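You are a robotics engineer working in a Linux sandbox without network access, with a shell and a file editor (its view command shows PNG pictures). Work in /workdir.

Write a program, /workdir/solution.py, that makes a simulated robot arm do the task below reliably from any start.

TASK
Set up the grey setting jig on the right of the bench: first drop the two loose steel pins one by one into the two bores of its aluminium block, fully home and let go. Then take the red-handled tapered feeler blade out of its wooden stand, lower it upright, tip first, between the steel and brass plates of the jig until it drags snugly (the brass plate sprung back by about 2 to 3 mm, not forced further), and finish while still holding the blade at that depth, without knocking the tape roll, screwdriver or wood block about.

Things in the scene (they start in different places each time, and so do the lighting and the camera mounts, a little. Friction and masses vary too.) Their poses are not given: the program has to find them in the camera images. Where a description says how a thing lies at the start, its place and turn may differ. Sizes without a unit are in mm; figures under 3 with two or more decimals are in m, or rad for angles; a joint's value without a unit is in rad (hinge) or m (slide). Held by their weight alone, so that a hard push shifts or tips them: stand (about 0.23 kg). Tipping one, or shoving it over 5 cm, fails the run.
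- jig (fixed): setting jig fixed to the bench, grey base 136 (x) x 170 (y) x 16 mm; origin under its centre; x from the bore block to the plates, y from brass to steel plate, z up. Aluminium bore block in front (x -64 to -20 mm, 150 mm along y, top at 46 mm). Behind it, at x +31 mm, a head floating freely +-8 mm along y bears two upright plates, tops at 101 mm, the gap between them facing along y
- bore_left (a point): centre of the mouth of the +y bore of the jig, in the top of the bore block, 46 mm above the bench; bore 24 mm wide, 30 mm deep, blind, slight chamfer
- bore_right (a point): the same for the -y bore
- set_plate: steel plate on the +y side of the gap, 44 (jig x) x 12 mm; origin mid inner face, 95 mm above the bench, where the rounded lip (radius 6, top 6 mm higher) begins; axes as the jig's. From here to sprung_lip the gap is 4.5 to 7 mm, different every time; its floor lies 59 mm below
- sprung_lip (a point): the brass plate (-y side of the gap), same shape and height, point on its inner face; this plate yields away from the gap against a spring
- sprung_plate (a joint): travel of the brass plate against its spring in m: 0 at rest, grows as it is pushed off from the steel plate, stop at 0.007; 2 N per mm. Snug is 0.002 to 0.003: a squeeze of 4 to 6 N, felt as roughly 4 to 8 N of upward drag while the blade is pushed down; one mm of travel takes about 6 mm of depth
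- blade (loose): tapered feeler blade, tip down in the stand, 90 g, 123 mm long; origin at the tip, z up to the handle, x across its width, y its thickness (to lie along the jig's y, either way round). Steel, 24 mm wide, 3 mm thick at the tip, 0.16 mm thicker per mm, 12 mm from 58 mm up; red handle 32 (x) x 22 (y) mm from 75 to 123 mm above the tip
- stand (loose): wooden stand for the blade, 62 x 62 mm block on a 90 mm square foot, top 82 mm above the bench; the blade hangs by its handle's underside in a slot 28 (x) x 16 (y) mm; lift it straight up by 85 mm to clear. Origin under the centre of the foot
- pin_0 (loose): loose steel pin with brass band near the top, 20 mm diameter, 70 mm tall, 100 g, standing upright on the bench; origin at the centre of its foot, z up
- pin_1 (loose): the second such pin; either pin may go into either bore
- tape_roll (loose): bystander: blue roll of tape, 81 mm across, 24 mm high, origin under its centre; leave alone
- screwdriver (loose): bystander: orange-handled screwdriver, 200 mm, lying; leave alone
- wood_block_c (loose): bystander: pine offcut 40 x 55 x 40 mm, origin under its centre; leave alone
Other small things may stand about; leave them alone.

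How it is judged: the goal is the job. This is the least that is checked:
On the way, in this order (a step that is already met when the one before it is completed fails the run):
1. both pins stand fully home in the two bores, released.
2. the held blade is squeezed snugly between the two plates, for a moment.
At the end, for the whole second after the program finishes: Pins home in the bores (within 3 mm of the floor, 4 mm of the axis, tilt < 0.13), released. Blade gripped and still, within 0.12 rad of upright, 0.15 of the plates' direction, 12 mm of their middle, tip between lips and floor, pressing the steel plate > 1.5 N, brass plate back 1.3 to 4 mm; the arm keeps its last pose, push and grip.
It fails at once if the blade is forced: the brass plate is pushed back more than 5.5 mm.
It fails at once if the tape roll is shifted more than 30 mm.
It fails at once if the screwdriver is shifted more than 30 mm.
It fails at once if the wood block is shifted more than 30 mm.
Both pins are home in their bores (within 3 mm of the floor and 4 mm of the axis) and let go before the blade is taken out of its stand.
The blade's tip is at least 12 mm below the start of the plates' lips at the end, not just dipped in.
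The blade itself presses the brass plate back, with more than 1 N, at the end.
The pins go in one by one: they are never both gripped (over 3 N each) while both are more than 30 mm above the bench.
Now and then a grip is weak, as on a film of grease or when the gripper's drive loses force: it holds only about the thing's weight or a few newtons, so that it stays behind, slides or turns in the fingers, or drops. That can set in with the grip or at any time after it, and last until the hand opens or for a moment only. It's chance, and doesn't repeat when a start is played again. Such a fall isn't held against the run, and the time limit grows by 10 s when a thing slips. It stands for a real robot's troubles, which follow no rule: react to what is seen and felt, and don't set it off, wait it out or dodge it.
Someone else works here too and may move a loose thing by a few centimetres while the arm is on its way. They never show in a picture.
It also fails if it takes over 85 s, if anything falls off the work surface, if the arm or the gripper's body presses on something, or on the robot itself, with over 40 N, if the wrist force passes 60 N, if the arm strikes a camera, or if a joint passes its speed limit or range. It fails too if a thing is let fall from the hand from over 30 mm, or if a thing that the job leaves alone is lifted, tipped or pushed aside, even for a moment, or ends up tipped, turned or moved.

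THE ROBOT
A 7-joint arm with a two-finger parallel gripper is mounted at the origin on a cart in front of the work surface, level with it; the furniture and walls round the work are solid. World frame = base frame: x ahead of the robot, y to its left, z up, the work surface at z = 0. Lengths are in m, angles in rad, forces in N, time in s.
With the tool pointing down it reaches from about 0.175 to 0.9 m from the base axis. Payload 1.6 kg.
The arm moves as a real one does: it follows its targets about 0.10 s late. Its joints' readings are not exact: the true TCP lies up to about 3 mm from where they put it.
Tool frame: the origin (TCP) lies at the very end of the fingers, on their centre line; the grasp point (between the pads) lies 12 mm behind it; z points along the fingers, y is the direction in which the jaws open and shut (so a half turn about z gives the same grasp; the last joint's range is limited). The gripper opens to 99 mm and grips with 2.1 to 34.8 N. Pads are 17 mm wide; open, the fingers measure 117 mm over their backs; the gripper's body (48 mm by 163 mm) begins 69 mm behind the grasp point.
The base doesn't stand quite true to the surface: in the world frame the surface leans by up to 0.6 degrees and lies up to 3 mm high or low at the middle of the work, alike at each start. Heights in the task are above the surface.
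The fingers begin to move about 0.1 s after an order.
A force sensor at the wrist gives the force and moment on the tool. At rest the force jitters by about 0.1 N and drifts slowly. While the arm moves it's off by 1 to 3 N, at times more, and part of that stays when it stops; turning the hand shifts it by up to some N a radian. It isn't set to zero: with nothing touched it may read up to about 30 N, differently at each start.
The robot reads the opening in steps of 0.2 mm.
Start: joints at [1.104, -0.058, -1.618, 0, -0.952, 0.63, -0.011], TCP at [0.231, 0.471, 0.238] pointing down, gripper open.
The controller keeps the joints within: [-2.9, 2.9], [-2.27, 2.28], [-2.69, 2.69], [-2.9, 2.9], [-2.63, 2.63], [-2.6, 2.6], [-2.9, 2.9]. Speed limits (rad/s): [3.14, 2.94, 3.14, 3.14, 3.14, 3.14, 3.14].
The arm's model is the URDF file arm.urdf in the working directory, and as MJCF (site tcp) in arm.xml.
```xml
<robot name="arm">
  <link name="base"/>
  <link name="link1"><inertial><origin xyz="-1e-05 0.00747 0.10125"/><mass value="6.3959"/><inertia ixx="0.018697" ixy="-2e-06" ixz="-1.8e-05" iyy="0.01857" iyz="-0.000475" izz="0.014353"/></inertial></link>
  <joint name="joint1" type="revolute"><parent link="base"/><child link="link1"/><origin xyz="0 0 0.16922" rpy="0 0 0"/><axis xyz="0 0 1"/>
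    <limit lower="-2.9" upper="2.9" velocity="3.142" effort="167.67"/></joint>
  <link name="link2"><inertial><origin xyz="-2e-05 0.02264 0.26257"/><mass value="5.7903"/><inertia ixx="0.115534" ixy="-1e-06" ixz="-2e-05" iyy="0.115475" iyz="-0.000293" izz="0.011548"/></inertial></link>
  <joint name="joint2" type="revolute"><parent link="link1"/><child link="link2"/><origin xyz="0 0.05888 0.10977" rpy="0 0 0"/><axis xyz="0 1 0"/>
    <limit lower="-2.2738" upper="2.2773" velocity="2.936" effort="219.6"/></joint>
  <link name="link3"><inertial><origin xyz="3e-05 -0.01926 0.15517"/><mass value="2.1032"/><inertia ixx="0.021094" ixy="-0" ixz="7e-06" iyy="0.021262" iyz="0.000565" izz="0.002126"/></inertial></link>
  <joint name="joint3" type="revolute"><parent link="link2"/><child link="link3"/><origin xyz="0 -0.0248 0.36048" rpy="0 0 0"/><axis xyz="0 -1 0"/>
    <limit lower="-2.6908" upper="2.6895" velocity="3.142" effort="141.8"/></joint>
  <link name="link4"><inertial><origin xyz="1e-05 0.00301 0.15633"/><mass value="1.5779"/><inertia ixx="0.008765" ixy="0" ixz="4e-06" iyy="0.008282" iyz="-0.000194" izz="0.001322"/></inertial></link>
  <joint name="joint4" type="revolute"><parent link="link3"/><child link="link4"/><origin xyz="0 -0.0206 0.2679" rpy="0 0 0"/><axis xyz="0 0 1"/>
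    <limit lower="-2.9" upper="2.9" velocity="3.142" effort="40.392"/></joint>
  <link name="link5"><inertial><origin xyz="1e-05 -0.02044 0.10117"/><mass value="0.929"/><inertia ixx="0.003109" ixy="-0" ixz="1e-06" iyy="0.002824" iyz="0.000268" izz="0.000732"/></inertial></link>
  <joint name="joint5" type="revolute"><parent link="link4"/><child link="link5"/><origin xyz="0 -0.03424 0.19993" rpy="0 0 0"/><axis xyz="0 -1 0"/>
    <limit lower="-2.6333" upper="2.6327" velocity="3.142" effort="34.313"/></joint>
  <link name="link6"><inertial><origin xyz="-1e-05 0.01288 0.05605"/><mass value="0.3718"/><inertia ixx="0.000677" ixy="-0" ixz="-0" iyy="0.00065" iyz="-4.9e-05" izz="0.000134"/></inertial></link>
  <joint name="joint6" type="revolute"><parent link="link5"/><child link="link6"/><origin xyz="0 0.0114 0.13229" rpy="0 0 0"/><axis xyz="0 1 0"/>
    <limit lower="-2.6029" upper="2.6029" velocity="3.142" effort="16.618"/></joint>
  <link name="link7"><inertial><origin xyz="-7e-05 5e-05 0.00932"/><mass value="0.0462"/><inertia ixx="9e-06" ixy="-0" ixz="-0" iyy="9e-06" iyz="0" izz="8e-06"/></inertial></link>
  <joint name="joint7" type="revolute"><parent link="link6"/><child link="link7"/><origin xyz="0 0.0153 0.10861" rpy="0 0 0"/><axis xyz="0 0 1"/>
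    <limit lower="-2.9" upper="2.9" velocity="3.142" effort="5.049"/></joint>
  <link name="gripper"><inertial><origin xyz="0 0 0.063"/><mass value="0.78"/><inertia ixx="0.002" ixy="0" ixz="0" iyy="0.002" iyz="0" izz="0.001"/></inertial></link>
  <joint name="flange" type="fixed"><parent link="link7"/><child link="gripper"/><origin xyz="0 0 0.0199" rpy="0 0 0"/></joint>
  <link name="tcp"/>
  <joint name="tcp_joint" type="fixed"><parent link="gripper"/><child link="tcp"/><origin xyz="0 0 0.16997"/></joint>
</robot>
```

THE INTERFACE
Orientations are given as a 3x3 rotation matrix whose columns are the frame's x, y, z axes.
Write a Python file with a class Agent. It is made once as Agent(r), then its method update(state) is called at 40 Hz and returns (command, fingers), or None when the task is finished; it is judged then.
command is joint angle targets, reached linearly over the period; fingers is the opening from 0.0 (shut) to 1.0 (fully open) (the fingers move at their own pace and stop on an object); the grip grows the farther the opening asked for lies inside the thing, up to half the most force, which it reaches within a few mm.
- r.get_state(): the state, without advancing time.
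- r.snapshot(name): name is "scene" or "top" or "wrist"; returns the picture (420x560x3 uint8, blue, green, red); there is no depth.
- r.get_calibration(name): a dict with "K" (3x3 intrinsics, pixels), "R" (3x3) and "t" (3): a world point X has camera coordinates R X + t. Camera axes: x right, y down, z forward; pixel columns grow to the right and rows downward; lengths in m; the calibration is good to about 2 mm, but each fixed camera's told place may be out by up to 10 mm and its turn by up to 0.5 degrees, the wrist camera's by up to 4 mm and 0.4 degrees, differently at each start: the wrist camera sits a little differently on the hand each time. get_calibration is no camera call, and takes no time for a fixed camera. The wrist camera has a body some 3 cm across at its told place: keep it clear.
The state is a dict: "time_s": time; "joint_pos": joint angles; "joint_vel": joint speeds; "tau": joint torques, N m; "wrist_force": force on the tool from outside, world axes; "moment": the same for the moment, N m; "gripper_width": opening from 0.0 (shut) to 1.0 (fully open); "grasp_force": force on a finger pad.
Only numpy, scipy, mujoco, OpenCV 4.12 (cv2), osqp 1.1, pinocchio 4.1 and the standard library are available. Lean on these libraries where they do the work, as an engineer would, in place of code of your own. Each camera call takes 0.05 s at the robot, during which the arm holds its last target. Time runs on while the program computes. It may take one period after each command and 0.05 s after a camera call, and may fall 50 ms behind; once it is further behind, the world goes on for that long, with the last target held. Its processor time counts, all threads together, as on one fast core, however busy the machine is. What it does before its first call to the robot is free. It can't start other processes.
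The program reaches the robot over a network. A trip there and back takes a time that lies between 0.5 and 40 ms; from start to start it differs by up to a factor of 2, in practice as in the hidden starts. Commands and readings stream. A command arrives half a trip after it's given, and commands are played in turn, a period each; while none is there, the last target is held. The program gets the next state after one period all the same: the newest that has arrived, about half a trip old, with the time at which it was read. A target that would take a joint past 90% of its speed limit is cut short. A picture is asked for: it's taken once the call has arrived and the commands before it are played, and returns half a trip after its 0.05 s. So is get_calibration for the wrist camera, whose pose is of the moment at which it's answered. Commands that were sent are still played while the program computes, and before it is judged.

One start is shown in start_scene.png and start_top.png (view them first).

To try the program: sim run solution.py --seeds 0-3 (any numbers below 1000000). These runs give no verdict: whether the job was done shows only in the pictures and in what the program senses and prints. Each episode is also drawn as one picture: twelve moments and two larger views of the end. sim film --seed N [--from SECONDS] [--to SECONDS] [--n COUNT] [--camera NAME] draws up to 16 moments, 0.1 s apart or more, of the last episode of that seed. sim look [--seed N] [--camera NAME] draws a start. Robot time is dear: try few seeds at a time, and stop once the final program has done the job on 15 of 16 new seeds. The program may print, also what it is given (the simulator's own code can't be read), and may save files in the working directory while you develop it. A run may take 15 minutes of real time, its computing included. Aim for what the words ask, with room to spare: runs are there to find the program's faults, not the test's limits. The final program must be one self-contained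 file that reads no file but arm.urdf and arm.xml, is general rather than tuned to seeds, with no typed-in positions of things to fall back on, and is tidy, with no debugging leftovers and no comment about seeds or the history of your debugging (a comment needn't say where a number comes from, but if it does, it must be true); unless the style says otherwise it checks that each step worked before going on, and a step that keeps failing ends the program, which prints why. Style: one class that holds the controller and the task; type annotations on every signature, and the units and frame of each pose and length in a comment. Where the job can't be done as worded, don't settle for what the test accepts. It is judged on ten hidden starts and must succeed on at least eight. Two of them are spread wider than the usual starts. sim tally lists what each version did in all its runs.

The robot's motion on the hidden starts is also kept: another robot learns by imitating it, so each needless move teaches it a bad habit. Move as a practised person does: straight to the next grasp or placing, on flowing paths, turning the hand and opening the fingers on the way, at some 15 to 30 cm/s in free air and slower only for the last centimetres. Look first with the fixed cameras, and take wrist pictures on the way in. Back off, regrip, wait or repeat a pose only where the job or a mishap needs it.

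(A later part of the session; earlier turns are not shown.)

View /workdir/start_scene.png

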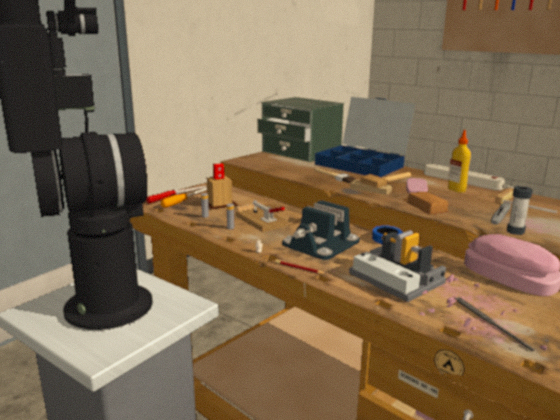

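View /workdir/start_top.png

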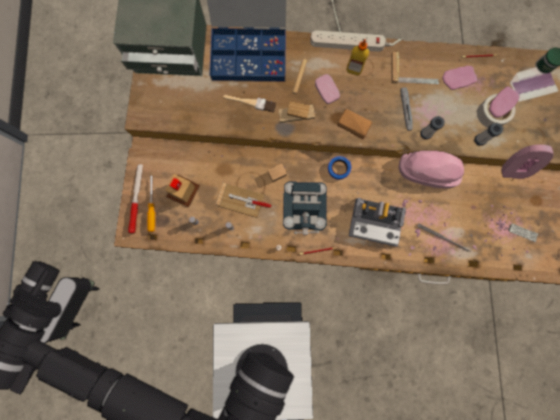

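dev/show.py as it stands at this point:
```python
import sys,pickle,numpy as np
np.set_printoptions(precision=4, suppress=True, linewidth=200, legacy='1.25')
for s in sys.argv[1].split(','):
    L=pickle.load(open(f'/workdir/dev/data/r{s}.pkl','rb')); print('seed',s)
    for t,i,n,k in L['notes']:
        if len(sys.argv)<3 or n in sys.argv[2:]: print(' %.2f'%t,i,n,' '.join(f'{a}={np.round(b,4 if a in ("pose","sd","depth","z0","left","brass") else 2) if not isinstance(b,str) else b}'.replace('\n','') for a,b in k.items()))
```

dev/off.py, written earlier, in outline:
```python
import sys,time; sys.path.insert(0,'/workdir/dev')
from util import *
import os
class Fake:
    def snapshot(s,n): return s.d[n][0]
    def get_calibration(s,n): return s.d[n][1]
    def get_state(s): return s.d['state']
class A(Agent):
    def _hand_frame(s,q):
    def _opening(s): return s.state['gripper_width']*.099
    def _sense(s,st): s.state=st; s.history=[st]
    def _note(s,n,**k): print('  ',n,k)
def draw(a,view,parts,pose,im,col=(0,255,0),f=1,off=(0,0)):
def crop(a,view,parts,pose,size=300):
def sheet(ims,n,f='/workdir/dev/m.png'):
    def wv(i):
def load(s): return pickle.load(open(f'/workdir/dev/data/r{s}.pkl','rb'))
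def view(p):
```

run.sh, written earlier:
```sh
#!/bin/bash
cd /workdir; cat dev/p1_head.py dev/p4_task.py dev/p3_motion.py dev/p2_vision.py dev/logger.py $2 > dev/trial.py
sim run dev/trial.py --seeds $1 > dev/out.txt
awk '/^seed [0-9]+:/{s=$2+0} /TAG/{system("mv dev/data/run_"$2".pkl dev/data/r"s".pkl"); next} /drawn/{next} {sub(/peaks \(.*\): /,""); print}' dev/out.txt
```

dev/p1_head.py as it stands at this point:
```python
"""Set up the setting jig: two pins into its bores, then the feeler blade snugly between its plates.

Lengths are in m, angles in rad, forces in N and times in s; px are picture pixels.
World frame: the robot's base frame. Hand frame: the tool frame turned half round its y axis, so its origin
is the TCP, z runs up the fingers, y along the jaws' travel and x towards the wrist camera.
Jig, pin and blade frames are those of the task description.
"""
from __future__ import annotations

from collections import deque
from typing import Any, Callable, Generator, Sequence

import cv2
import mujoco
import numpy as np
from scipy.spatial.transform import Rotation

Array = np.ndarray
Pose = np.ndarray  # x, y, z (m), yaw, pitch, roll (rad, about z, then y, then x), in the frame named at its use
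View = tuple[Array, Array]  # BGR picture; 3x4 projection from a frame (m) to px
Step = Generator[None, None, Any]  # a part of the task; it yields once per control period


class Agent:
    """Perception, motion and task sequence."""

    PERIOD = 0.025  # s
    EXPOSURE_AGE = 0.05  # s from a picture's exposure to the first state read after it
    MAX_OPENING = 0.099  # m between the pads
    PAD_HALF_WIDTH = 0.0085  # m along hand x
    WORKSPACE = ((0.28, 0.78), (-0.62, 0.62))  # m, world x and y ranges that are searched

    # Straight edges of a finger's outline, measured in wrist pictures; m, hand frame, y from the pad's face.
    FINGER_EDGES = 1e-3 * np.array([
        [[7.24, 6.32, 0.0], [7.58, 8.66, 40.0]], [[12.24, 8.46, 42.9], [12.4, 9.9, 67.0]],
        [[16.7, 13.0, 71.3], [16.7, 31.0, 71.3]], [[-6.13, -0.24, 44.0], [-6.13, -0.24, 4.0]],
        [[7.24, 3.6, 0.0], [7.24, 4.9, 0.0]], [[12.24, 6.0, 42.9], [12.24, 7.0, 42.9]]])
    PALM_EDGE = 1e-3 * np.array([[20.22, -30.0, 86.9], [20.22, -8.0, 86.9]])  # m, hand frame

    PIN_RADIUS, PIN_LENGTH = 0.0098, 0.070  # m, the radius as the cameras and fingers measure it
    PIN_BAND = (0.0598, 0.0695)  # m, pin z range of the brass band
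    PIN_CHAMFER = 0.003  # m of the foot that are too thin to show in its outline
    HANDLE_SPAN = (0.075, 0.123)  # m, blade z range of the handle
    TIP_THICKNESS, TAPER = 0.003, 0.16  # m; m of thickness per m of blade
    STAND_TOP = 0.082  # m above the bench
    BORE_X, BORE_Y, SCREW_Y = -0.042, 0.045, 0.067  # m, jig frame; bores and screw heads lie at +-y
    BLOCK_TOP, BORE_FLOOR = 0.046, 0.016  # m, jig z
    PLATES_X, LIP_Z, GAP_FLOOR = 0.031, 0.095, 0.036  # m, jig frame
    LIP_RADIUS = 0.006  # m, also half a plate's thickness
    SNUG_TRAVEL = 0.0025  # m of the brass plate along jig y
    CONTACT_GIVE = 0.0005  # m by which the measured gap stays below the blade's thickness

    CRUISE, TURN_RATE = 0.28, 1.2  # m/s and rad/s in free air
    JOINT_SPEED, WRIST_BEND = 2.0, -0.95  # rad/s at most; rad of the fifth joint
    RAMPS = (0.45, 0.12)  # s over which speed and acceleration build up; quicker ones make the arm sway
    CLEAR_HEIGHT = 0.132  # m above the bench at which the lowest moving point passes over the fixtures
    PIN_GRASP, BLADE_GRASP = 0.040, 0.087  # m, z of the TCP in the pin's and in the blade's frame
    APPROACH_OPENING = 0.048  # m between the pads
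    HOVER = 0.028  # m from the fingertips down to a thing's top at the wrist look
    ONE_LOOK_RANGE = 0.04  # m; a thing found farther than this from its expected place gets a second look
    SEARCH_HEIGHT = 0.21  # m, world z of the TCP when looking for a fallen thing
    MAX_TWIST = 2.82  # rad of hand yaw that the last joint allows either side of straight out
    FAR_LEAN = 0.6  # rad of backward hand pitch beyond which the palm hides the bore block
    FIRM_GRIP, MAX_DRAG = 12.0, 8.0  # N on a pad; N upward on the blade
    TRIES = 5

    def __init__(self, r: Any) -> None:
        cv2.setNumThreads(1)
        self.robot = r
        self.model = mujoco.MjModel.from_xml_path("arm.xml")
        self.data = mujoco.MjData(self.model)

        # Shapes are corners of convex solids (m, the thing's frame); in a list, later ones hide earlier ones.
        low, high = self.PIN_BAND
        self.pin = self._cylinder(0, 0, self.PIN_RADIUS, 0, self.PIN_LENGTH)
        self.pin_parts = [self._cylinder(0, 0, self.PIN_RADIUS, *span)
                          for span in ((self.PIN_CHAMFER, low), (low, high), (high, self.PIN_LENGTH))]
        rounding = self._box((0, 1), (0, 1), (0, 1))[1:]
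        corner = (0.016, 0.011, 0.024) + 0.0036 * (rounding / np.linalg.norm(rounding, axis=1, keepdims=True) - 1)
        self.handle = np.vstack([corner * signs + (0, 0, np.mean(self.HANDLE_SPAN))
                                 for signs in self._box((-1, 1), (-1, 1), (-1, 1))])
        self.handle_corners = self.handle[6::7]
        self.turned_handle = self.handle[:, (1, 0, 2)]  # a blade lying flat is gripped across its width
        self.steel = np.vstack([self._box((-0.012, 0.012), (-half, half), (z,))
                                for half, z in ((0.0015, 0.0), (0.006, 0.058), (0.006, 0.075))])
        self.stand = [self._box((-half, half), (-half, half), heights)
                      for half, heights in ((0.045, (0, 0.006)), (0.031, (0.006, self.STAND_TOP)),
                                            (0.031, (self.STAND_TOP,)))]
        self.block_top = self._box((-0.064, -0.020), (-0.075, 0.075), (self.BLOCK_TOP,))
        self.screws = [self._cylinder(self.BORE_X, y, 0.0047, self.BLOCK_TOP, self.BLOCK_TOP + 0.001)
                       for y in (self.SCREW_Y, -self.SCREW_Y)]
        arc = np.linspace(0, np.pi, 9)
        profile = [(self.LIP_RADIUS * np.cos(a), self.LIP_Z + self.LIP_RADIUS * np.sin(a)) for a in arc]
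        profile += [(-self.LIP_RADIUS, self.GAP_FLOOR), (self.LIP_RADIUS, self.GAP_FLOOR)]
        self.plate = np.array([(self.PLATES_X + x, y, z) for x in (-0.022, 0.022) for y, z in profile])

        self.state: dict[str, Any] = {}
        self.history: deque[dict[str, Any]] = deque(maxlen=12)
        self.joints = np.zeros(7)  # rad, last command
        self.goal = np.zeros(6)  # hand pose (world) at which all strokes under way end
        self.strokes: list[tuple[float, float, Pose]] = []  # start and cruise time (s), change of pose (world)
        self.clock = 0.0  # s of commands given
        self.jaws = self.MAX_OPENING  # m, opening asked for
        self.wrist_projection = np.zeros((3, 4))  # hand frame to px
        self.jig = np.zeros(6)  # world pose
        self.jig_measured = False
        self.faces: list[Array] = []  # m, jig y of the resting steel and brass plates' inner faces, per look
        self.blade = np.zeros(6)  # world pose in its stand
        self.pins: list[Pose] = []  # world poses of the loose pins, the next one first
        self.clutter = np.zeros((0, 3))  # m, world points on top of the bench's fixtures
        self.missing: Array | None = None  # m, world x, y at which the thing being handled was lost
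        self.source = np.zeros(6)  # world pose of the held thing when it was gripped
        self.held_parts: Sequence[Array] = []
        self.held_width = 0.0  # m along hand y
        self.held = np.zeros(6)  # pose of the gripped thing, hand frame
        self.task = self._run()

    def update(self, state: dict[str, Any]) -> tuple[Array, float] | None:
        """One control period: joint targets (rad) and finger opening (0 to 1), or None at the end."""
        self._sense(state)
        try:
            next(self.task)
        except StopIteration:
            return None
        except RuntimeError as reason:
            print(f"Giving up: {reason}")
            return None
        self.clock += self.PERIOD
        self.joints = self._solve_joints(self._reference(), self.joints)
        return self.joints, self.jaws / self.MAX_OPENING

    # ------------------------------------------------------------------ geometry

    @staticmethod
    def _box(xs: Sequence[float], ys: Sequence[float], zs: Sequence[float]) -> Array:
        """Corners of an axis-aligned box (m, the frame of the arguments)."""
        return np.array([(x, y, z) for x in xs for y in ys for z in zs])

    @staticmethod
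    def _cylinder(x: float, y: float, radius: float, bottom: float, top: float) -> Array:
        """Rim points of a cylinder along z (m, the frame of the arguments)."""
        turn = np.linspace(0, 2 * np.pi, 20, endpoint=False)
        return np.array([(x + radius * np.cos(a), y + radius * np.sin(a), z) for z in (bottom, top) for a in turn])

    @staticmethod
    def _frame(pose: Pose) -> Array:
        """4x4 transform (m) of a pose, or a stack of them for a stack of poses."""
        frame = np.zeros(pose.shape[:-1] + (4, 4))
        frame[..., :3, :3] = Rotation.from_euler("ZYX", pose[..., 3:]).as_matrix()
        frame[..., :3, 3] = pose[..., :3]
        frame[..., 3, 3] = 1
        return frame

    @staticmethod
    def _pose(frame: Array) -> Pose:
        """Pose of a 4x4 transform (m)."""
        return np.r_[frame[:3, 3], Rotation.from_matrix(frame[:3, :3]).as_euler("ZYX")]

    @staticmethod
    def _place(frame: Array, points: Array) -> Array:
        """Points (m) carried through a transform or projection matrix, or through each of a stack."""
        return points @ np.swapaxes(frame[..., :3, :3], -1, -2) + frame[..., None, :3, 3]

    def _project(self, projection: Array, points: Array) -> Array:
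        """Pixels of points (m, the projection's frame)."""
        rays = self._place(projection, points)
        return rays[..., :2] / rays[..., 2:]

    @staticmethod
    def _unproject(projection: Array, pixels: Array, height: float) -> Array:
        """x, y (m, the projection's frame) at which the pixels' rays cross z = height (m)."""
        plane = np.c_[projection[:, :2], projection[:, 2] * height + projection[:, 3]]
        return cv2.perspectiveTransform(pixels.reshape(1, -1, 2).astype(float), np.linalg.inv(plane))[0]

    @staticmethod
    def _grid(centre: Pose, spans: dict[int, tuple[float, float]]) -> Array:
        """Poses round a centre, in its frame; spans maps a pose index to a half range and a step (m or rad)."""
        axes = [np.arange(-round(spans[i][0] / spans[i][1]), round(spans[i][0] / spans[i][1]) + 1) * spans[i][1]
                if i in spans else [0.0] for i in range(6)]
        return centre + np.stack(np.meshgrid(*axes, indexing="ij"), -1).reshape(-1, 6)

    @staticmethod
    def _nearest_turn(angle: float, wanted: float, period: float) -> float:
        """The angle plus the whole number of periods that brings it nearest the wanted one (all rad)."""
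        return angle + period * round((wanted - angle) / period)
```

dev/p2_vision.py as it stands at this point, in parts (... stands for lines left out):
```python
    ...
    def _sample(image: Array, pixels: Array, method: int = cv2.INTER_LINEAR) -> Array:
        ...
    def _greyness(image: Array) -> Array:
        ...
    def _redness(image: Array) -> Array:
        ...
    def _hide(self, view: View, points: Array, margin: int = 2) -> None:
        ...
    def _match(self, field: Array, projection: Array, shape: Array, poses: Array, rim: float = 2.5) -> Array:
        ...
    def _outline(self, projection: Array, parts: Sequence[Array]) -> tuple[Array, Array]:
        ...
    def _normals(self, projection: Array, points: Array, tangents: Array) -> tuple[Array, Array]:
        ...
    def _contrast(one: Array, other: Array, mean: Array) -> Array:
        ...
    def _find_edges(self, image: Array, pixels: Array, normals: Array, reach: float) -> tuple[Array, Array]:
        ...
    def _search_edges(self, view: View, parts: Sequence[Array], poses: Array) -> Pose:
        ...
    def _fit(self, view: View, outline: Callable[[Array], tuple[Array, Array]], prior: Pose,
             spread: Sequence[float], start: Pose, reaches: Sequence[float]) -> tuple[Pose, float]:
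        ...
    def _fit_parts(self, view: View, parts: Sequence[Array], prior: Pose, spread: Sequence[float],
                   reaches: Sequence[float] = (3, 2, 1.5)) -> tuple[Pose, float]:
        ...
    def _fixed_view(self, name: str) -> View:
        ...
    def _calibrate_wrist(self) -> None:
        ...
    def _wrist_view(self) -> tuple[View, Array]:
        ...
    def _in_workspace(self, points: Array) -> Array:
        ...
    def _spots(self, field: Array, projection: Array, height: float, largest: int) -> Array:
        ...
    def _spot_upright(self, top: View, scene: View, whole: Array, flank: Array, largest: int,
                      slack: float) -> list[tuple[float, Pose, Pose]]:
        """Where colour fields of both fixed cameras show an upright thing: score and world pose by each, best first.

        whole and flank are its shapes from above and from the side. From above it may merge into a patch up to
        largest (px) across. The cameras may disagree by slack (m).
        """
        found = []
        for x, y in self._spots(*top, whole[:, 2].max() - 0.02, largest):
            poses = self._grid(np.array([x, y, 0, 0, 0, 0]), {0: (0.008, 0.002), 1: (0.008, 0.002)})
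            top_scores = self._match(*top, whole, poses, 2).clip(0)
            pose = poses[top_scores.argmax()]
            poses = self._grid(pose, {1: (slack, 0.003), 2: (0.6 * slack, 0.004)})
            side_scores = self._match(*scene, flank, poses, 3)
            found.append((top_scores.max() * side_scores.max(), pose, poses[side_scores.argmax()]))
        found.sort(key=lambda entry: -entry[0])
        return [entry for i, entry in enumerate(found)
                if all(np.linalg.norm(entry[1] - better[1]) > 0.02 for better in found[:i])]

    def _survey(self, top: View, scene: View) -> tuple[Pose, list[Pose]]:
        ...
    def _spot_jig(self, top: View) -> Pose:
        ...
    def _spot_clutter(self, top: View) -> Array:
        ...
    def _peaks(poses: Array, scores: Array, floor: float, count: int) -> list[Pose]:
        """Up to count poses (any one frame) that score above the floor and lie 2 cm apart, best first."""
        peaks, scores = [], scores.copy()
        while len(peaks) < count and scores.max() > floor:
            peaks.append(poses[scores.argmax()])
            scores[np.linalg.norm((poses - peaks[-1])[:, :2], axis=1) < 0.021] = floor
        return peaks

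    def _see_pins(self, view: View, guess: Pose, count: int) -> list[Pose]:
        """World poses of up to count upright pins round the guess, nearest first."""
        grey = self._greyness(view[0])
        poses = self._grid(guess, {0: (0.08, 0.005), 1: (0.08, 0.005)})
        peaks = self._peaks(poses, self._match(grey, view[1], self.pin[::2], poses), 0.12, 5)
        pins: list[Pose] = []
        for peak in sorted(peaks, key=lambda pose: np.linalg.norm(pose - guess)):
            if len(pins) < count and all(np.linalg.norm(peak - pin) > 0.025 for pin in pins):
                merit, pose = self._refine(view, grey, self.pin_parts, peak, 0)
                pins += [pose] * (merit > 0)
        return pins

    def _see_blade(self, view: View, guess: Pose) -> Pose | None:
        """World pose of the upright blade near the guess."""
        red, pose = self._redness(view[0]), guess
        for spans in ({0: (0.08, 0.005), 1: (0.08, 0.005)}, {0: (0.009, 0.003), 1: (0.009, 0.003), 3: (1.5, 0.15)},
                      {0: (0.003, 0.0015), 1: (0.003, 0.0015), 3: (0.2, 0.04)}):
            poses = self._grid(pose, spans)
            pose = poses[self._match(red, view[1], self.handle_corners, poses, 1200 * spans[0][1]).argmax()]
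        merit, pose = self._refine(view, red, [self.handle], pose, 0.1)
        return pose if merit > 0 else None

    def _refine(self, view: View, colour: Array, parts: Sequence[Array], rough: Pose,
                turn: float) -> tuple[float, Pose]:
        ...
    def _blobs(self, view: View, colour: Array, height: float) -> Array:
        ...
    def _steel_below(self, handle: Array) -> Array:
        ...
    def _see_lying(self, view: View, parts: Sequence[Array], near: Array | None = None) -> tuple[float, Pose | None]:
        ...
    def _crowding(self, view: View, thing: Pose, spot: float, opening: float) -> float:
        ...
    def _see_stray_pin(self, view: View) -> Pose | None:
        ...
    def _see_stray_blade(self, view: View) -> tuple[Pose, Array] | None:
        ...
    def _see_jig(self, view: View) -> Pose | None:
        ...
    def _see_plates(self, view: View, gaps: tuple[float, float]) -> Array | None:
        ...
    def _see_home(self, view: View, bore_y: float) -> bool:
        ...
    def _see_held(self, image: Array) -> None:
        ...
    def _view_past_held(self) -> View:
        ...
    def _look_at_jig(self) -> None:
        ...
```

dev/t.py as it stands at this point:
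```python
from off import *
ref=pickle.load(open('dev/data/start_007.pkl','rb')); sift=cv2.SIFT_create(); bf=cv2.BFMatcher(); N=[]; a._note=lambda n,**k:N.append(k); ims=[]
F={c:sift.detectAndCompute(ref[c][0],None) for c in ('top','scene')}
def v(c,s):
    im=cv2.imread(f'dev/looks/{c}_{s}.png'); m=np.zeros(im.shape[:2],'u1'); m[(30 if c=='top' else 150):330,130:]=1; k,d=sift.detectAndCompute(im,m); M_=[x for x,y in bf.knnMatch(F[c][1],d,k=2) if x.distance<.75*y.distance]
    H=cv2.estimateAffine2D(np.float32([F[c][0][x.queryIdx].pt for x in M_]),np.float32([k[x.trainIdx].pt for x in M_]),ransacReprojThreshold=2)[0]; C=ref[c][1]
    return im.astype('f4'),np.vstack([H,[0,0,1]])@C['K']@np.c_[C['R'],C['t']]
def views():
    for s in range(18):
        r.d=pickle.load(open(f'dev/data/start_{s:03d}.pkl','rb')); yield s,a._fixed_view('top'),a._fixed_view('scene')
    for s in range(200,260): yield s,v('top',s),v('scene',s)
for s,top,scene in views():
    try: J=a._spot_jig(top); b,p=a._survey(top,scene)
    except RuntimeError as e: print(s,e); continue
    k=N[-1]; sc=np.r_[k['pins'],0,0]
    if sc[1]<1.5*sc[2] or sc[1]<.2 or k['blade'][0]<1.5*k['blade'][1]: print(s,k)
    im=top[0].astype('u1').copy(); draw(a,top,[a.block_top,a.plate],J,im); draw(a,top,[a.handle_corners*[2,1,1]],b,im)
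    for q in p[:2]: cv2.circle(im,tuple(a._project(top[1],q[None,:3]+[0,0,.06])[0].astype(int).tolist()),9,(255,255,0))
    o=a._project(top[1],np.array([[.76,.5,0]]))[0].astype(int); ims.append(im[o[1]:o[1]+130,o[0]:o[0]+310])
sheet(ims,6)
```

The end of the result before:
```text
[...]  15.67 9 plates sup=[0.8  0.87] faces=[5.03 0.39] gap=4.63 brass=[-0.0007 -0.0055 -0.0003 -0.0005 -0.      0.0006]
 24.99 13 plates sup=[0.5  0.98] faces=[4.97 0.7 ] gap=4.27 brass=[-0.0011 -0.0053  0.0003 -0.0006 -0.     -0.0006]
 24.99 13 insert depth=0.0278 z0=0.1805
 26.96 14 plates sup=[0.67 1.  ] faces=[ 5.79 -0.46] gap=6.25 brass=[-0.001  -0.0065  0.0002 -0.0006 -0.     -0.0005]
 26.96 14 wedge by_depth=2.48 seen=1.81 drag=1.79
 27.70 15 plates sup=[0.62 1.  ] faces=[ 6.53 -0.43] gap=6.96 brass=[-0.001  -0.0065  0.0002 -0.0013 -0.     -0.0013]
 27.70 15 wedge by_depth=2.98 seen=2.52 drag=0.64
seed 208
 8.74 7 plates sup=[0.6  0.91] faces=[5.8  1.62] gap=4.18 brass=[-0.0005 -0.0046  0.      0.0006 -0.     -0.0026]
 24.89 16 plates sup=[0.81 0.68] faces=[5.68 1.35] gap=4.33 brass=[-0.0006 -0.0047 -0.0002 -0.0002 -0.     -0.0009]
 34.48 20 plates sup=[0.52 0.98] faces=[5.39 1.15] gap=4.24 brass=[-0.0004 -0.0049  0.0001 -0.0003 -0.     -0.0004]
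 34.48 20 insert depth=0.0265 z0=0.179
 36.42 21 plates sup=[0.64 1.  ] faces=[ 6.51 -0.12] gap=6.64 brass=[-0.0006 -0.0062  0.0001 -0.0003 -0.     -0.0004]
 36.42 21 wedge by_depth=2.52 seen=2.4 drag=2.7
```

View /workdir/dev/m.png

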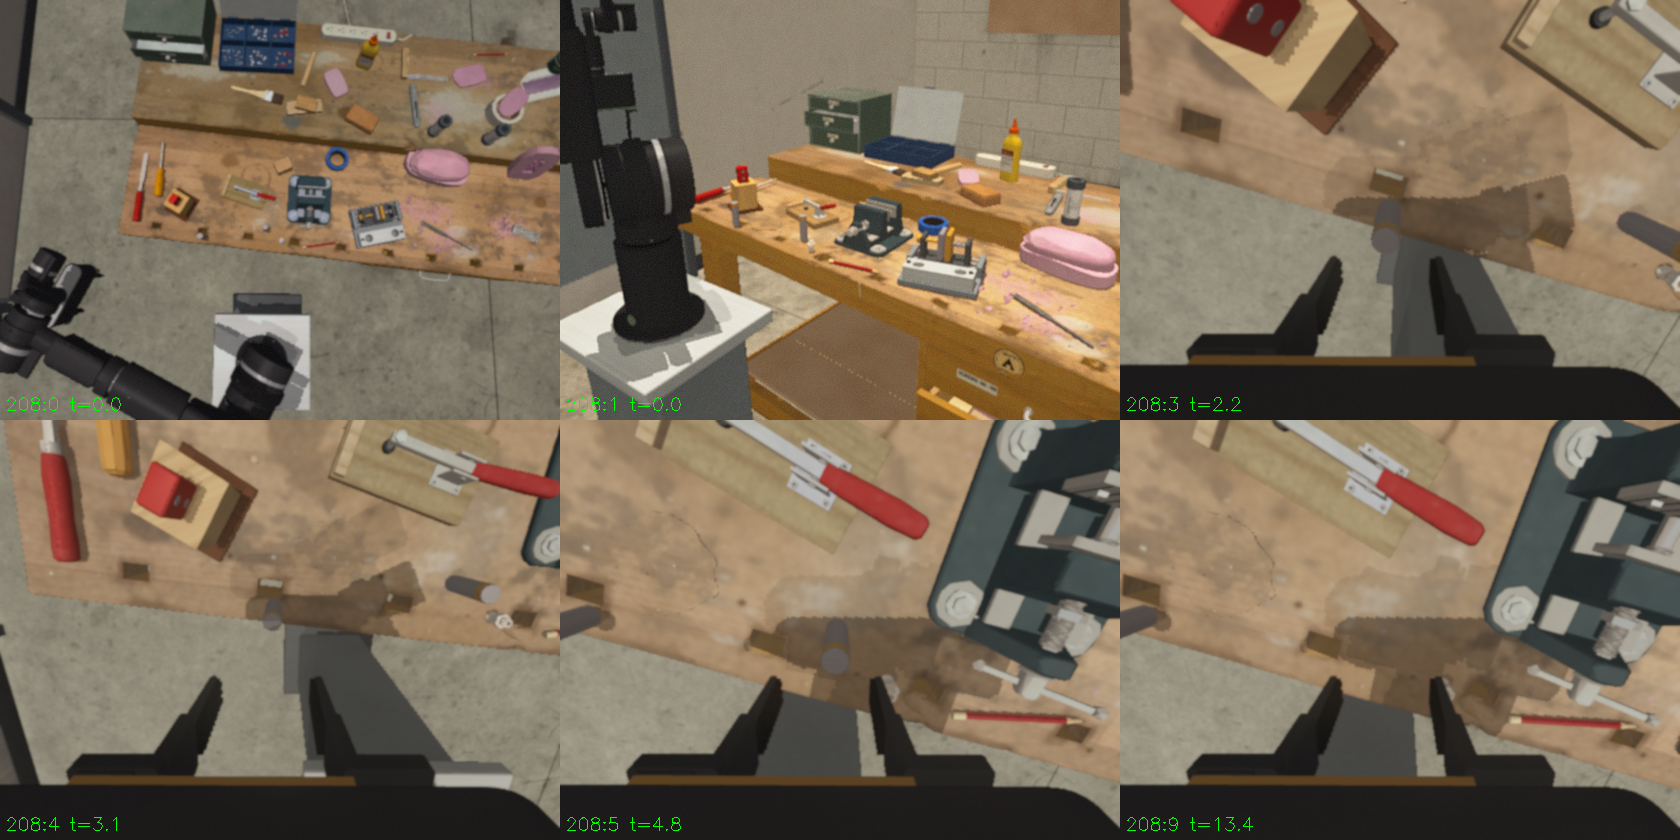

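```bash
cd /workdir/dev; cat fz.py; python3 fz.py 205,214,208,5,6,7; python3 show.py 205,214,208 held jig | cut -c1-200; python3 show.py 4,5,6,7,8,9,10,11,13,14 plates wedge | cut -c1-90
```

View /workdir/dev/f.png

```text
import sys; from util import *
ims=[]
for s in sys.argv[1].split(','):
    L=pickle.load(open(f'/workdir/dev/data/r{s}.pkl','rb')); N=[(t,k) for t,j,n,k in L['notes'] if n=='insert']
    if not N: continue
    t0,k=N[0]; S=[l[0] for l in L['log'] if l[0]['time_s']>t0]; d=np.array([k['z0']-fk(x['joint_pos'])[0][2] for x in S])*1000; F=np.array([x['wrist_force'] for x in S]); F-=np.median(F[d<0],0)
    im=np.full((330,560,3),255,'u1'); P=lambda d,f:(int(170+d*8),int(280-f*25))
    for g in range(-20,50,10): cv2.line(im,P(g,-5),P(g,12),(210,)*3); cv2.putText(im,str(g),P(g,-1.8),0,.4,0)
    for g in range(0,12,2): cv2.line(im,P(-30,g),P(50,g),(210,)*3); cv2.putText(im,str(g),P(-21,g),0,.4,0)
    for c,col in enumerate(((200,200,255),(150,230,150),(255,0,0))): cv2.polylines(im,[np.array([P(a,b) for a,b in zip(d,F[:,c])])],False,col)
    o=k['depth']*1000-15.6; cv2.line(im,P(o,-1),P(o,3),(0,0,255)); cv2.putText(im,s,(40,20),0,.6,0); ims.append(im)
n=3; ims+=[ims[0]*0]*(-len(ims)%n); cv2.imwrite('/workdir/dev/f.png',np.vstack([np.hstack(ims[i:i+n]) for i in range(0,len(ims),n)]))
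seed 205
 3.52 4 held support=0.88 pose=[ 0.     -0.0002 -0.0401 -0.      0.0057  0.    ] d=[ 0.09 -0.24 -0.14 -0.    5.28  0.  ]
 6.97 5 held support=0.99 pose=[-0.0005 -0.0003 -0.0407 -0.      0.0101  0.    ] d=[-0.53 -0.04 -0.59  0.    4.4   0.  ]
 6.97 5 jig support=0.98 pose=[ 0.4261 -0.3953 -0.0035 -0.1874  0.     -0.    ] d=[ 0.5  -2.95 -3.46  2.07  0.   -0.  ]
 13.47 8 held support=0.89 pose=[-0.     -0.0001 -0.0399 -0.      0.0046  0.    ] d=[ 0.1  -0.15 -0.1  -0.    4.3   0.  ]
 16.51 9 held support=0.96 pose=[-0.0004 -0.0002 -0.0405 -0.      0.0067  0.    ] d=[-0.4  -0.08 -0.55 -0.    2.08  0.  ]
 16.51 9 jig support=0.93 pose=[ 0.4261 -0.3944 -0.0037 -0.1866  0.     -0.    ] d=[-0.09  0.89 -0.24  0.73  0.    0.  ]
 22.28 12 held support=0.86 pose=[ 0.0005  0.0002 -0.0863  0.     -0.0037 -0.    ] d=[ 0.73  0.16  1.03  0.   -4.43 -0.  ]
 25.90 13 held support=0.89 pose=[ 0.0008  0.     -0.0864  0.     -0.0049  0.    ] d=[ 0.26 -0.14 -0.08  0.   -1.12  0.  ]
 25.90 13 jig support=0.79 pose=[ 0.4275 -0.3947 -0.0018 -0.1868  0.     -0.    ] d=[ 1.44 -0.32  1.86 -0.2   0.   -0.  ]
 28.29 14 held support=0.89 pose=[ 0.0008 -0.     -0.0865  0.     -0.0058  0.    ] d=[ 0.02 -0.04 -0.07  0.   -0.94  0.  ]
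seed 214
 3.68 4 held support=0.98 pose=[-0.     -0.     -0.0405 -0.     -0.0009  0.    ] d=[ 0.12 -0.01 -0.37 -0.   -1.67  0.  ]
 7.12 5 held support=0.89 pose=[-0.0001 -0.0001 -0.0406 -0.      0.      0.    ] d=[-0.08 -0.12 -0.03 -0.    0.9   0.  ]
 7.12 5 jig support=0.96 pose=[ 0.4737 -0.3824 -0.0036  0.2385  0.     -0.    ] d=[ 7.25  4.35 -3.64 -2.54  0.   -0.  ]
 13.12 8 held support=1.0 pose=[-0.0004 -0.0001 -0.0412 -0.      0.0011  0.    ] d=[-0.21 -0.09 -1.27 -0.    0.35  0.  ]
 15.67 9 held support=0.96 pose=[-0.0005 -0.0001 -0.0414 -0.      0.0007  0.    ] d=[-0.11 -0.03 -0.13 -0.   -0.4  -0.  ]
 15.67 9 jig support=0.87 pose=[ 0.4738 -0.3817 -0.0027  0.2388  0.     -0.    ] d=[0.13 0.67 0.91 0.31 0.   0.  ]
 21.43 12 held support=0.95 pose=[ 0.0003  0.0003 -0.0866  0.     -0.0036 -0.    ] d=[ 0.43  0.27  0.67  0.   -4.13 -0.  ]
 24.99 13 held support=0.7 pose=[ 0.0007  0.0003 -0.0862  0.     -0.0044 -0.    ] d=[ 0.41  0.06  0.31  0.   -0.76 -0.  ]
 24.99 13 jig support=0.86 pose=[ 0.4758 -0.3818 -0.0008  0.2401  0.     -0.    ] d=[ 1.98 -0.1   1.95  1.26  0.    0.  ]
 26.96 14 held support=0.95 pose=[ 0.0009  0.0004 -0.0862  0.     -0.0067 -0.    ] d=[ 0.19  0.03  0.07  0.   -2.32 -0.  ]
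 27.70 15 held support=0.97 pose=[ 0.0011  0.0004 -0.0861  0.     -0.0093 -0.    ] d=[ 0.19  0.    0.04  0.   -2.63  0.  ]
seed 208
 5.92 6 held support=1.0 pose=[ 0.0002 -0.0001 -0.0402  0.      0.0041 -0.    ] d=[ 0.21 -0.06 -0.33  0.    3.69 -0.  ]
 8.74 7 held support=1.0 pose=[ 0.0001 -0.     -0.0406  0.      0.0036 -0.    ] d=[-0.12  0.03 -0.44 -0.   -0.54 -0.  ]
 8.74 7 jig support=0.97 pose=[ 0.457  -0.3905 -0.0042  0.2113  0.     -0.    ] d=[ 3.86 -2.74 -4.23 12.11  0.   -0.  ]
 21.53 15 held support=0.97 pose=[-0.     -0.0001 -0.0404  0.      0.0018 -0.    ] d=[ 0.07 -0.09 -0.52  0.    1.25 -0.  ]
 24.89 16 held support=0.93 pose=[-0.0003 -0.     -0.0406  0.      0.0037 -0.    ] d=[-0.24  0.08 -0.28 -0.    1.95 -0.  ]
 24.89 16 jig support=0.87 pose=[ 0.4574 -0.3899 -0.0027  0.211   0.     -0.    ] d=[ 0.37  0.61  1.57 -0.28  0.    0.  ]
 30.77 19 held support=1.0 pose=[ 0.0007  0.0002 -0.0864  0.     -0.0019 -0.    ] d=[ 0.77  0.23  0.8   0.   -2.27 -0.  ]
 34.48 20 held support=0.97 pose=[ 0.0009  0.0003 -0.0863  0.     -0.0036 -0.    ] d=[ 0.25  0.04  0.03  0.   -1.72 -0.  ]
 34.48 20 jig support=0.79 pose=[ 0.4579 -0.3902 -0.0024  0.2124  0.     -0.    ] d=[ 0.52 -0.3   0.27  1.31  0.    0.  ]
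 36.42 21 held support=1.0 pose=[ 0.0012  0.0002 -0.0864  0.     -0.0059 -0.    ] d=[ 0.21 -0.04 -0.05  0.   -2.33  0.  ]
seed 4
 24.82 14 plates sup=[0.53 1.  ] faces=[ 2.55 -2.66] gap=5.21 brass=[-0.0007 -0.0087  0.00
 27.99 15 plates sup=[0.48 1.  ] faces=[ 4.04 -3.54] gap=7.58 brass=[-0.0008 -0.0095  0.00
seed 5
 7.47 5 plates sup=[0.85 0.93] faces=[ 5.65 -0.39] gap=6.04 brass=[-0.0007 -0.0061 -0.0001
 16.35 9 plates sup=[0.62 0.7 ] faces=[ 5.2  -1.29] gap=6.48 brass=[-0.0007 -0.0072  0.   
 26.78 13 plates sup=[0.35 1.  ] faces=[ 5.41 -0.77] gap=6.19 brass=[-0.0009 -0.0068  0.00
 29.23 14 plates sup=[0.51 1.  ] faces=[ 6.72 -1.72] gap=8.44 brass=[-0.0011 -0.0077  0.00
 29.23 14 wedge by_depth=2.43 seen=2.26 drag=2.66
seed 6
 7.72 5 plates sup=[0.7  0.94] faces=[5.95 0.46] gap=5.49 brass=[-0.0008 -0.0052 -0.0005  
 17.28 9 plates sup=[0.77 0.66] faces=[5.55 0.07] gap=5.48 brass=[-0.0008 -0.0058 -0.0003 
 27.50 13 plates sup=[0.5  0.98] faces=[5.69 0.28] gap=5.41 brass=[-0.0007 -0.0057  0.0001
 29.77 14 plates sup=[0.37 0.97] faces=[ 6.61 -0.75] gap=7.36 brass=[-0.0009 -0.0068  0.00
 29.77 14 wedge by_depth=2.42 seen=1.94 drag=2.06
 30.58 15 plates sup=[0.4 1. ] faces=[ 6.89 -0.87] gap=7.76 brass=[-0.0008 -0.0069  0.0002
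 30.58 15 wedge by_depth=2.83 seen=2.35 drag=2.48
seed 7
 26.22 14 plates sup=[0.49 1.  ] faces=[-1.42 -7.14] gap=5.72 brass=[-0.0004 -0.0131  0.00
 29.56 15 plates sup=[0.61 1.  ] faces=[-0.77 -9.11] gap=8.34 brass=[-0.0003 -0.0151  0.00
seed 8
 25.53 14 plates sup=[0.7 1. ] faces=[-1.96 -6.8 ] gap=4.84 brass=[-0.0006 -0.0128  0.0002
 28.60 15 plates sup=[0.88 1.  ] faces=[-0.98 -8.27] gap=7.29 brass=[-0.0006 -0.0143  0.00
seed 9
 26.32 15 plates sup=[0.44 1.  ] faces=[7.87 1.52] gap=6.35 brass=[-0.0006 -0.0045  0.0001
 29.86 16 plates sup=[0.53 1.  ] faces=[9.13 0.2 ] gap=8.93 brass=[-0.0005 -0.0058  0.0001
seed 10
 26.18 14 plates sup=[0.71 1.  ] faces=[ 2.65 -2.3 ] gap=4.95 brass=[-0.0006 -0.0083  0.00
 29.27 15 plates sup=[0.82 1.  ] faces=[ 3.82 -3.77] gap=7.6 brass=[-0.0005 -0.0098  0.000
seed 11
 25.32 14 plates sup=[0.65 1.  ] faces=[ 2.08 -3.78] gap=5.86 brass=[-0.0005 -0.0098  0.00
 28.71 15 plates sup=[0.82 1.  ] faces=[ 3.01 -5.18] gap=8.19 brass=[-0.0006 -0.0112  0.00
seed 13
 22.59 11 plates sup=[0.5  0.98] faces=[ 6.78 -0.06] gap=6.83 brass=[-0.0009 -0.006  -0.00
 48.74 21 plates sup=[0.72 0.95] faces=[ 6.4  -0.03] gap=6.43 brass=[-0.001  -0.006   0.00
 69.38 29 plates sup=[0.9 1. ] faces=[ 6.59 -0.32] gap=6.91 brass=[-0.0005 -0.0063  0.0001
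 71.97 30 plates sup=[1. 1.] faces=[ 7.8  -1.45] gap=9.25 brass=[-0.0008 -0.0074  0.0002 -
 71.97 30 wedge by_depth=2.48 seen=2.38 drag=3.55
seed 14
 13.45 8 plates sup=[0.48 0.84] faces=[ 3.66 -0.75] gap=4.41 brass=[-0.0009 -0.0066 -0.000
 30.78 16 plates sup=[0.44 0.92] faces=[ 4.41 -0.2 ] gap=4.61 brass=[-0.0006 -0.006  -0.00
 61.26 28 plates sup=[0.59 0.95] faces=[ 3.75 -0.8 ] gap=4.55 brass=[-0.0005 -0.0067 -0.00
 79.04 34 plates sup=[0.59 1.  ] faces=[ 3.72 -0.24] gap=3.96 brass=[-0.001  -0.0062  0.00
 81.11 35 plates sup=[0.57 1.  ] faces=[ 4.31 -2.  ] gap=6.31 brass=[-0.0008 -0.008   0.00
 81.11 35 wedge by_depth=2.35 seen=1.9 drag=2.71
 81.95 36 plates sup=[0.56 1.  ] faces=[ 4.7  -2.15] gap=6.86 brass=[-0.0008 -0.0082  0.00
 81.95 36 wedge by_depth=2.82 seen=2.44 drag=3.04
```

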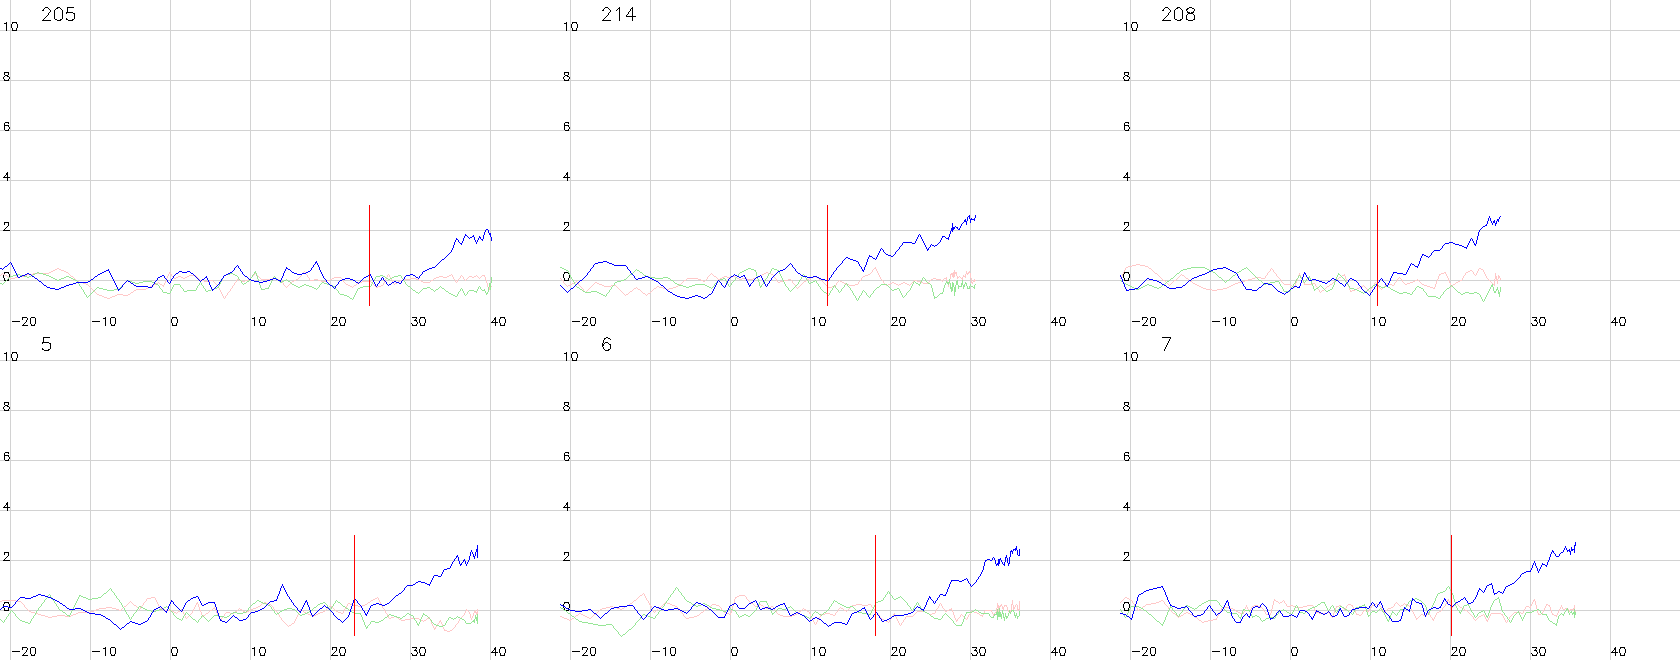

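```bash
cd /workdir/dev; cat ed.py; cp t.py t_survey.py; cat > e.py <<'EOF'
from ed import *
rep('p1_head.py','CONTACT_GIVE = 0.0005  # m by which the measured gap stays below the blade\'s thickness','CONTACT_GIVE = 0.0008  # m by which the measured gap stays below the blade\'s thickness at the measured depth')
method('p2_vision.py','_see_pins','''    def _see_pins(self, view: View, guess: Pose, count: int) -> list[Pose]:
        """World poses of up to count upright pins round the guess, nearest first."""
        grey = self._greyness(view[0])
        poses = self._grid(guess, {0: (0.08, 0.005), 1: (0.08, 0.005)})
        peaks = self._peaks(poses, self._match(grey, view[1], self.pin[::2], poses), 0.12, 5)
        pins: list[Pose] = []
        for peak in sorted(peaks, key=lambda pose: np.linalg.norm(pose - guess)):
            if len(pins) < count and all(np.linalg.norm(peak - pin) > 0.025 for pin in pins):
                merit, pose = self._refine(view, grey, self.pin_parts, peak, 0)
                pins += [pose] * (merit > 0)
        if all(np.linalg.norm(pin - guess) > 0.05 for pin in pins):  # against the grey floor only its edges show
            tiles = self._grid(guess, {0: (0.036, 0.018), 1: (0.036, 0.018)})
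            for tile in sorted(tiles, key=lambda pose: np.linalg.norm(pose - guess)):
                merit, pose = self._refine(view, grey, self.pin_parts, tile, 0)
                if merit > 0:
                    return [pose, *pins][:count]
        return pins
''')
EOF
python3 e.py; cat > t.py <<'EOF'
from off import *
N=[]; a._note=lambda n,**k:N.append(k); ims=[]; rng=np.random.default_rng(0)
L=load(208); v=view(L['pics'][3]); g=np.array([.41,.21,0,0,0,0])
for i in range(12):
    N.clear(); t=time.process_time(); p=a._see_pins(v,g+np.r_[rng.uniform(-.03,.03,2)*(i>0),0,0,0,0],2); print(round(time.process_time()-t,3),len(N),np.round(p,4),max((k['support'],k['score']) for k in N))
    if i==0: b=max(N,key=lambda k:k['support'])['pose']; ims+= [crop(a,v,a.pin_parts,b,500),crop(a,(np.dstack([a._greyness(v[0])*200]*3),v[1]),a.pin_parts,b,500)]
sheet(ims,2)
EOF
cd ..; python3 dev/t.py
```

View /workdir/dev/m.png

```text
import re
def method(f,name,new):
    s=open(f).read()
    m=re.search(r'(    @staticmethod\n)?    def '+name+r'\(.*?(?=^    (def |@|# ---)|\Z)',s,re.S|re.M); assert m,name
    open(f,'w').write(s[:m.start()]+(new.strip('\n')+'\n\n' if new else '')+s[m.end():])
def rep(f,*pairs):
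    s=open(f).read()
    for a,b in zip(pairs[::2],pairs[1::2]):
        assert s.count(a)==1,(s.count(a),a); s=s.replace(a,b)
    open(f,'w').write(s)
0.076 5 [[ 0.4076  0.2081 -0.0004 -0.     -0.      0.    ]] (np.float64(0.852470278646871), np.float32(0.29915315))
0.066 14 [[ 0.4075  0.2081 -0.0004 -0.     -0.      0.    ]] (np.float64(0.8772075328175883), np.float32(0.29934844))
0.028 5 [[ 0.4076  0.2081 -0.0004 -0.     -0.      0.    ]] (np.float64(0.86250997440094), np.float32(0.29845974))
0.022 4 [[ 0.4076  0.2081 -0.0005 -0.     -0.      0.    ]] (np.float64(0.8773222402721563), np.float32(0.29793802))
0.027 5 [[ 0.4076  0.2081 -0.0004 -0.     -0.      0.    ]] (np.float64(0.8676366303632352), np.float32(0.29781613))
0.027 5 [[ 0.4076  0.2081 -0.0004 -0.     -0.      0.    ]] (np.float64(0.8633071116744029), np.float32(0.29809147))
0.027 5 [[ 0.4075  0.2081 -0.0005 -0.     -0.      0.    ]] (np.float64(0.8773291189501489), np.float32(0.29960117))
0.056 12 [[ 0.4076  0.2081 -0.0004 -0.     -0.      0.    ]] (np.float64(0.8806912414688363), np.float32(0.29862788))
0.027 5 [[ 0.4076  0.2081 -0.0005 -0.     -0.      0.    ]] (np.float64(0.880571260383849), np.float32(0.29893014))
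0.027 5 [[ 0.4076  0.2081 -0.0004 -0.     -0.      0.    ]] (np.float64(0.8782572420326769), np.float32(0.29854646))
0.027 5 [[ 0.4076  0.2081 -0.0005 -0.     -0.      0.    ]] (np.float64(0.8759099979381528), np.float32(0.2982654))
0.026 5 [[ 0.4076  0.2081 -0.0003 -0.     -0.      0.    ]] (np.float64(0.8655461526035981), np.float32(0.2983781))
```

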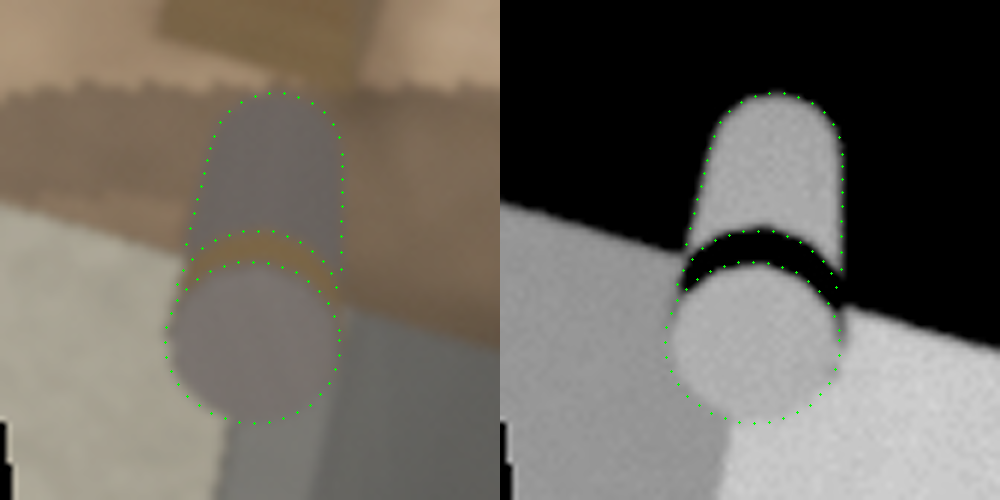

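```bash
cd /workdir/dev; grep -n "CONTACT_GIVE =" p1_head.py; grep -n "grey floor" p2_vision.py; cat > e.py <<'EOF'
from ed import *
rep('p2_vision.py','''        found.sort(key=lambda entry: -entry[0])
        return [entry for i, entry in enumerate(found)
                if all(np.linalg.norm(entry[1] - better[1]) > 0.02 for better in found[:i])]
''','''        kept, claimed = [], []
        for score, pose, side_pose in sorted(found, key=lambda entry: -entry[0]):
            if all(np.linalg.norm(pose - better[1]) > 0.02 for better in kept):
                pixel = self._project(scene[1], side_pose[None, :3])[0]
                in_line = any((abs(pixel - other) < (5, 25)).all() for other in claimed)  # its flank may be another's
                kept.append((score / 2 if in_line else score, pose, side_pose))
                claimed.append(pixel)
        return sorted(kept, key=lambda entry: -entry[0])
''')
EOF
python3 e.py; cd ..; python3 dev/t_survey.py
```

```text
51:    CONTACT_GIVE = 0.0008  # m by which the measured gap stays below the blade's thickness at the measured depth
283:        if all(np.linalg.norm(pin - guess) > 0.05 for pin in pins):  # against the grey floor only its edges show
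15 {'yaw': np.float64(0.1), 'blade': array([0.61, 0.03], dtype=float32), 'pins': array([0.55, 0.16, 0.11, 0.1 ], dtype=float32), 'at': [[0.43, 0.17], [0.52, 0.27], [0.59, -0.37]]}
205 the blade's handle is not in the fixed cameras' pictures
213 {'yaw': np.float64(-0.2), 'blade': array([0.77, 0.03], dtype=float32), 'pins': array([0.56, 0.12, 0.09, 0.08], dtype=float32), 'at': [[0.44, 0.1], [0.53, 0.18], [0.43, -0.52]]}
219 {'yaw': np.float64(-0.45), 'blade': array([0.68, 0.02], dtype=float32), 'pins': array([0.57, 0.18, 0.11, 0.08], dtype=float32), 'at': [[0.43, 0.08], [0.5, 0.16], [0.68, -0.3]]}
220 {'yaw': np.float64(0.15000000000000002), 'blade': array([0.79, 0.03], dtype=float32), 'pins': array([0.5 , 0.15, 0.14, 0.12], dtype=float32), 'at': [[0.47, 0.11], [0.51, 0.15], [0.55, 0.03]]}
223 {'yaw': np.float64(-0.05), 'blade': array([0.98, 0.03], dtype=float32), 'pins': array([0.47, 0.16, 0.04, 0.02], dtype=float32), 'at': [[0.43, 0.11], [0.51, 0.17], [0.4, -0.06]]}
235 {'yaw': np.float64(-0.5), 'blade': array([0.76, 0.03], dtype=float32), 'pins': array([0.2 , 0.17, 0.05, 0.03], dtype=float32), 'at': [[0.43, 0.07], [0.46, 0.29], [0.72, -0.27]]}
241 {'yaw': np.float64(-0.25), 'blade': array([0.88, 0.01], dtype=float32), 'pins': array([0.2 , 0.18, 0.07, 0.06], dtype=float32), 'at': [[0.44, -0.01], [0.43, 0.09], [0.67, -0.27]]}
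253 {'yaw': np.float64(0.0), 'blade': array([0.62, 0.01], dtype=float32), 'pins': array([0.27, 0.19, 0.1 , 0.08], dtype=float32), 'at': [[0.49, 0.09], [0.44, -0.01], [0.54, -0.38]]}
```

```bash
cd /workdir; sed -i 's|score / 2 if in_line|0.7 * score if in_line|' dev/p2_vision.py; sed -i 's/if sc\[1\]<1.5\*sc\[2\]/if s in (17,208,214) or sc[1]<1.6*sc[2]/' dev/t_survey.py; python3 dev/t_survey.py | cut -c1-4,70-; cd dev; ./run.sh 17,208,220; python3 show.py 17,208,220 survey wedge
```

```text
17 {t32), 'pins': array([0.28, 0.25, 0.18, 0.12], dtype=float32), 'at': [[0.43, -0.01], [0.47, 0.17], [0.39, -0.06]]}
205 
208 t32), 'pins': array([0.43, 0.38, 0.26, 0.07], dtype=float32), 'at': [[0.41, 0.2], [0.44, -0.01], [0.4, -0.06]]}
213 t32), 'pins': array([0.56, 0.16, 0.09, 0.08], dtype=float32), 'at': [[0.44, 0.1], [0.53, 0.18], [0.43, -0.52]]}
214 t32), 'pins': array([0.36, 0.32, 0.22, 0.07], dtype=float32), 'at': [[0.45, -0.0], [0.51, 0.16], [0.4, -0.06]]}
220 03], dtype=float32), 'pins': array([0.5 , 0.21, 0.14, 0.12], dtype=float32), 'at': [[0.47, 0.11], [0.51, 0.15], [0.55, 0.03]]}
235 t32), 'pins': array([0.2 , 0.17, 0.05, 0.03], dtype=float32), 'at': [[0.43, 0.07], [0.46, 0.29], [0.72, -0.27]]}
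241 at32), 'pins': array([0.2 , 0.18, 0.07, 0.06], dtype=float32), 'at': [[0.44, -0.01], [0.43, 0.09], [0.67, -0.27]]}
253 32), 'pins': array([0.27, 0.19, 0.11, 0.1 ], dtype=float32), 'at': [[0.49, 0.09], [0.44, -0.01], [0.4, -0.07]]}
seed 17: ran (27.99 s, 0.07 s of it while the program computed)
  {'wrist_N': 1.75, 'joint_speed': 0.19}
  printed:
    Done: blade 41 mm deep, brass plate back 2.5 mm
seed 208: ran (28.38 s, 0.07 s of it while the program computed)
  {'wrist_N': 2.12, 'joint_speed': 0.29}
  printed:
    Done: blade 29 mm deep, brass plate back 2.9 mm
seed 220: ran (29.42 s, 0.07 s of it while the program computed)
  {'wrist_N': 1.7, 'joint_speed': 0.2}
  printed:
    Done: blade 27 mm deep, brass plate back 2.4 mm
3 run
seed 17
 0.00 1 survey yaw=-0.05 blade=[0.75 0.08] pins=[0.28 0.25 0.18 0.12] at=[[ 0.43 -0.01] [ 0.47  0.17] [ 0.39 -0.06]]
 26.51 14 wedge by_depth=2.4 seen=2.51 drag=2.62
seed 208
 0.00 1 survey yaw=-0.5 blade=[0.72 0.08] pins=[0.45 0.38 0.15 0.02] at=[[ 0.41  0.21] [ 0.44 -0.01] [ 0.39 -0.06]]
 26.88 14 wedge by_depth=2.53 seen=3.0 drag=3.0
seed 220
 0.00 1 survey yaw=0.15 blade=[0.81 0.07] pins=[0.49 0.22 0.22 0.14] at=[[ 0.46  0.11] [ 0.5   0.15] [ 0.54 -0.37]]
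 27.93 14 wedge by_depth=2.43 seen=3.67 drag=1.33
```

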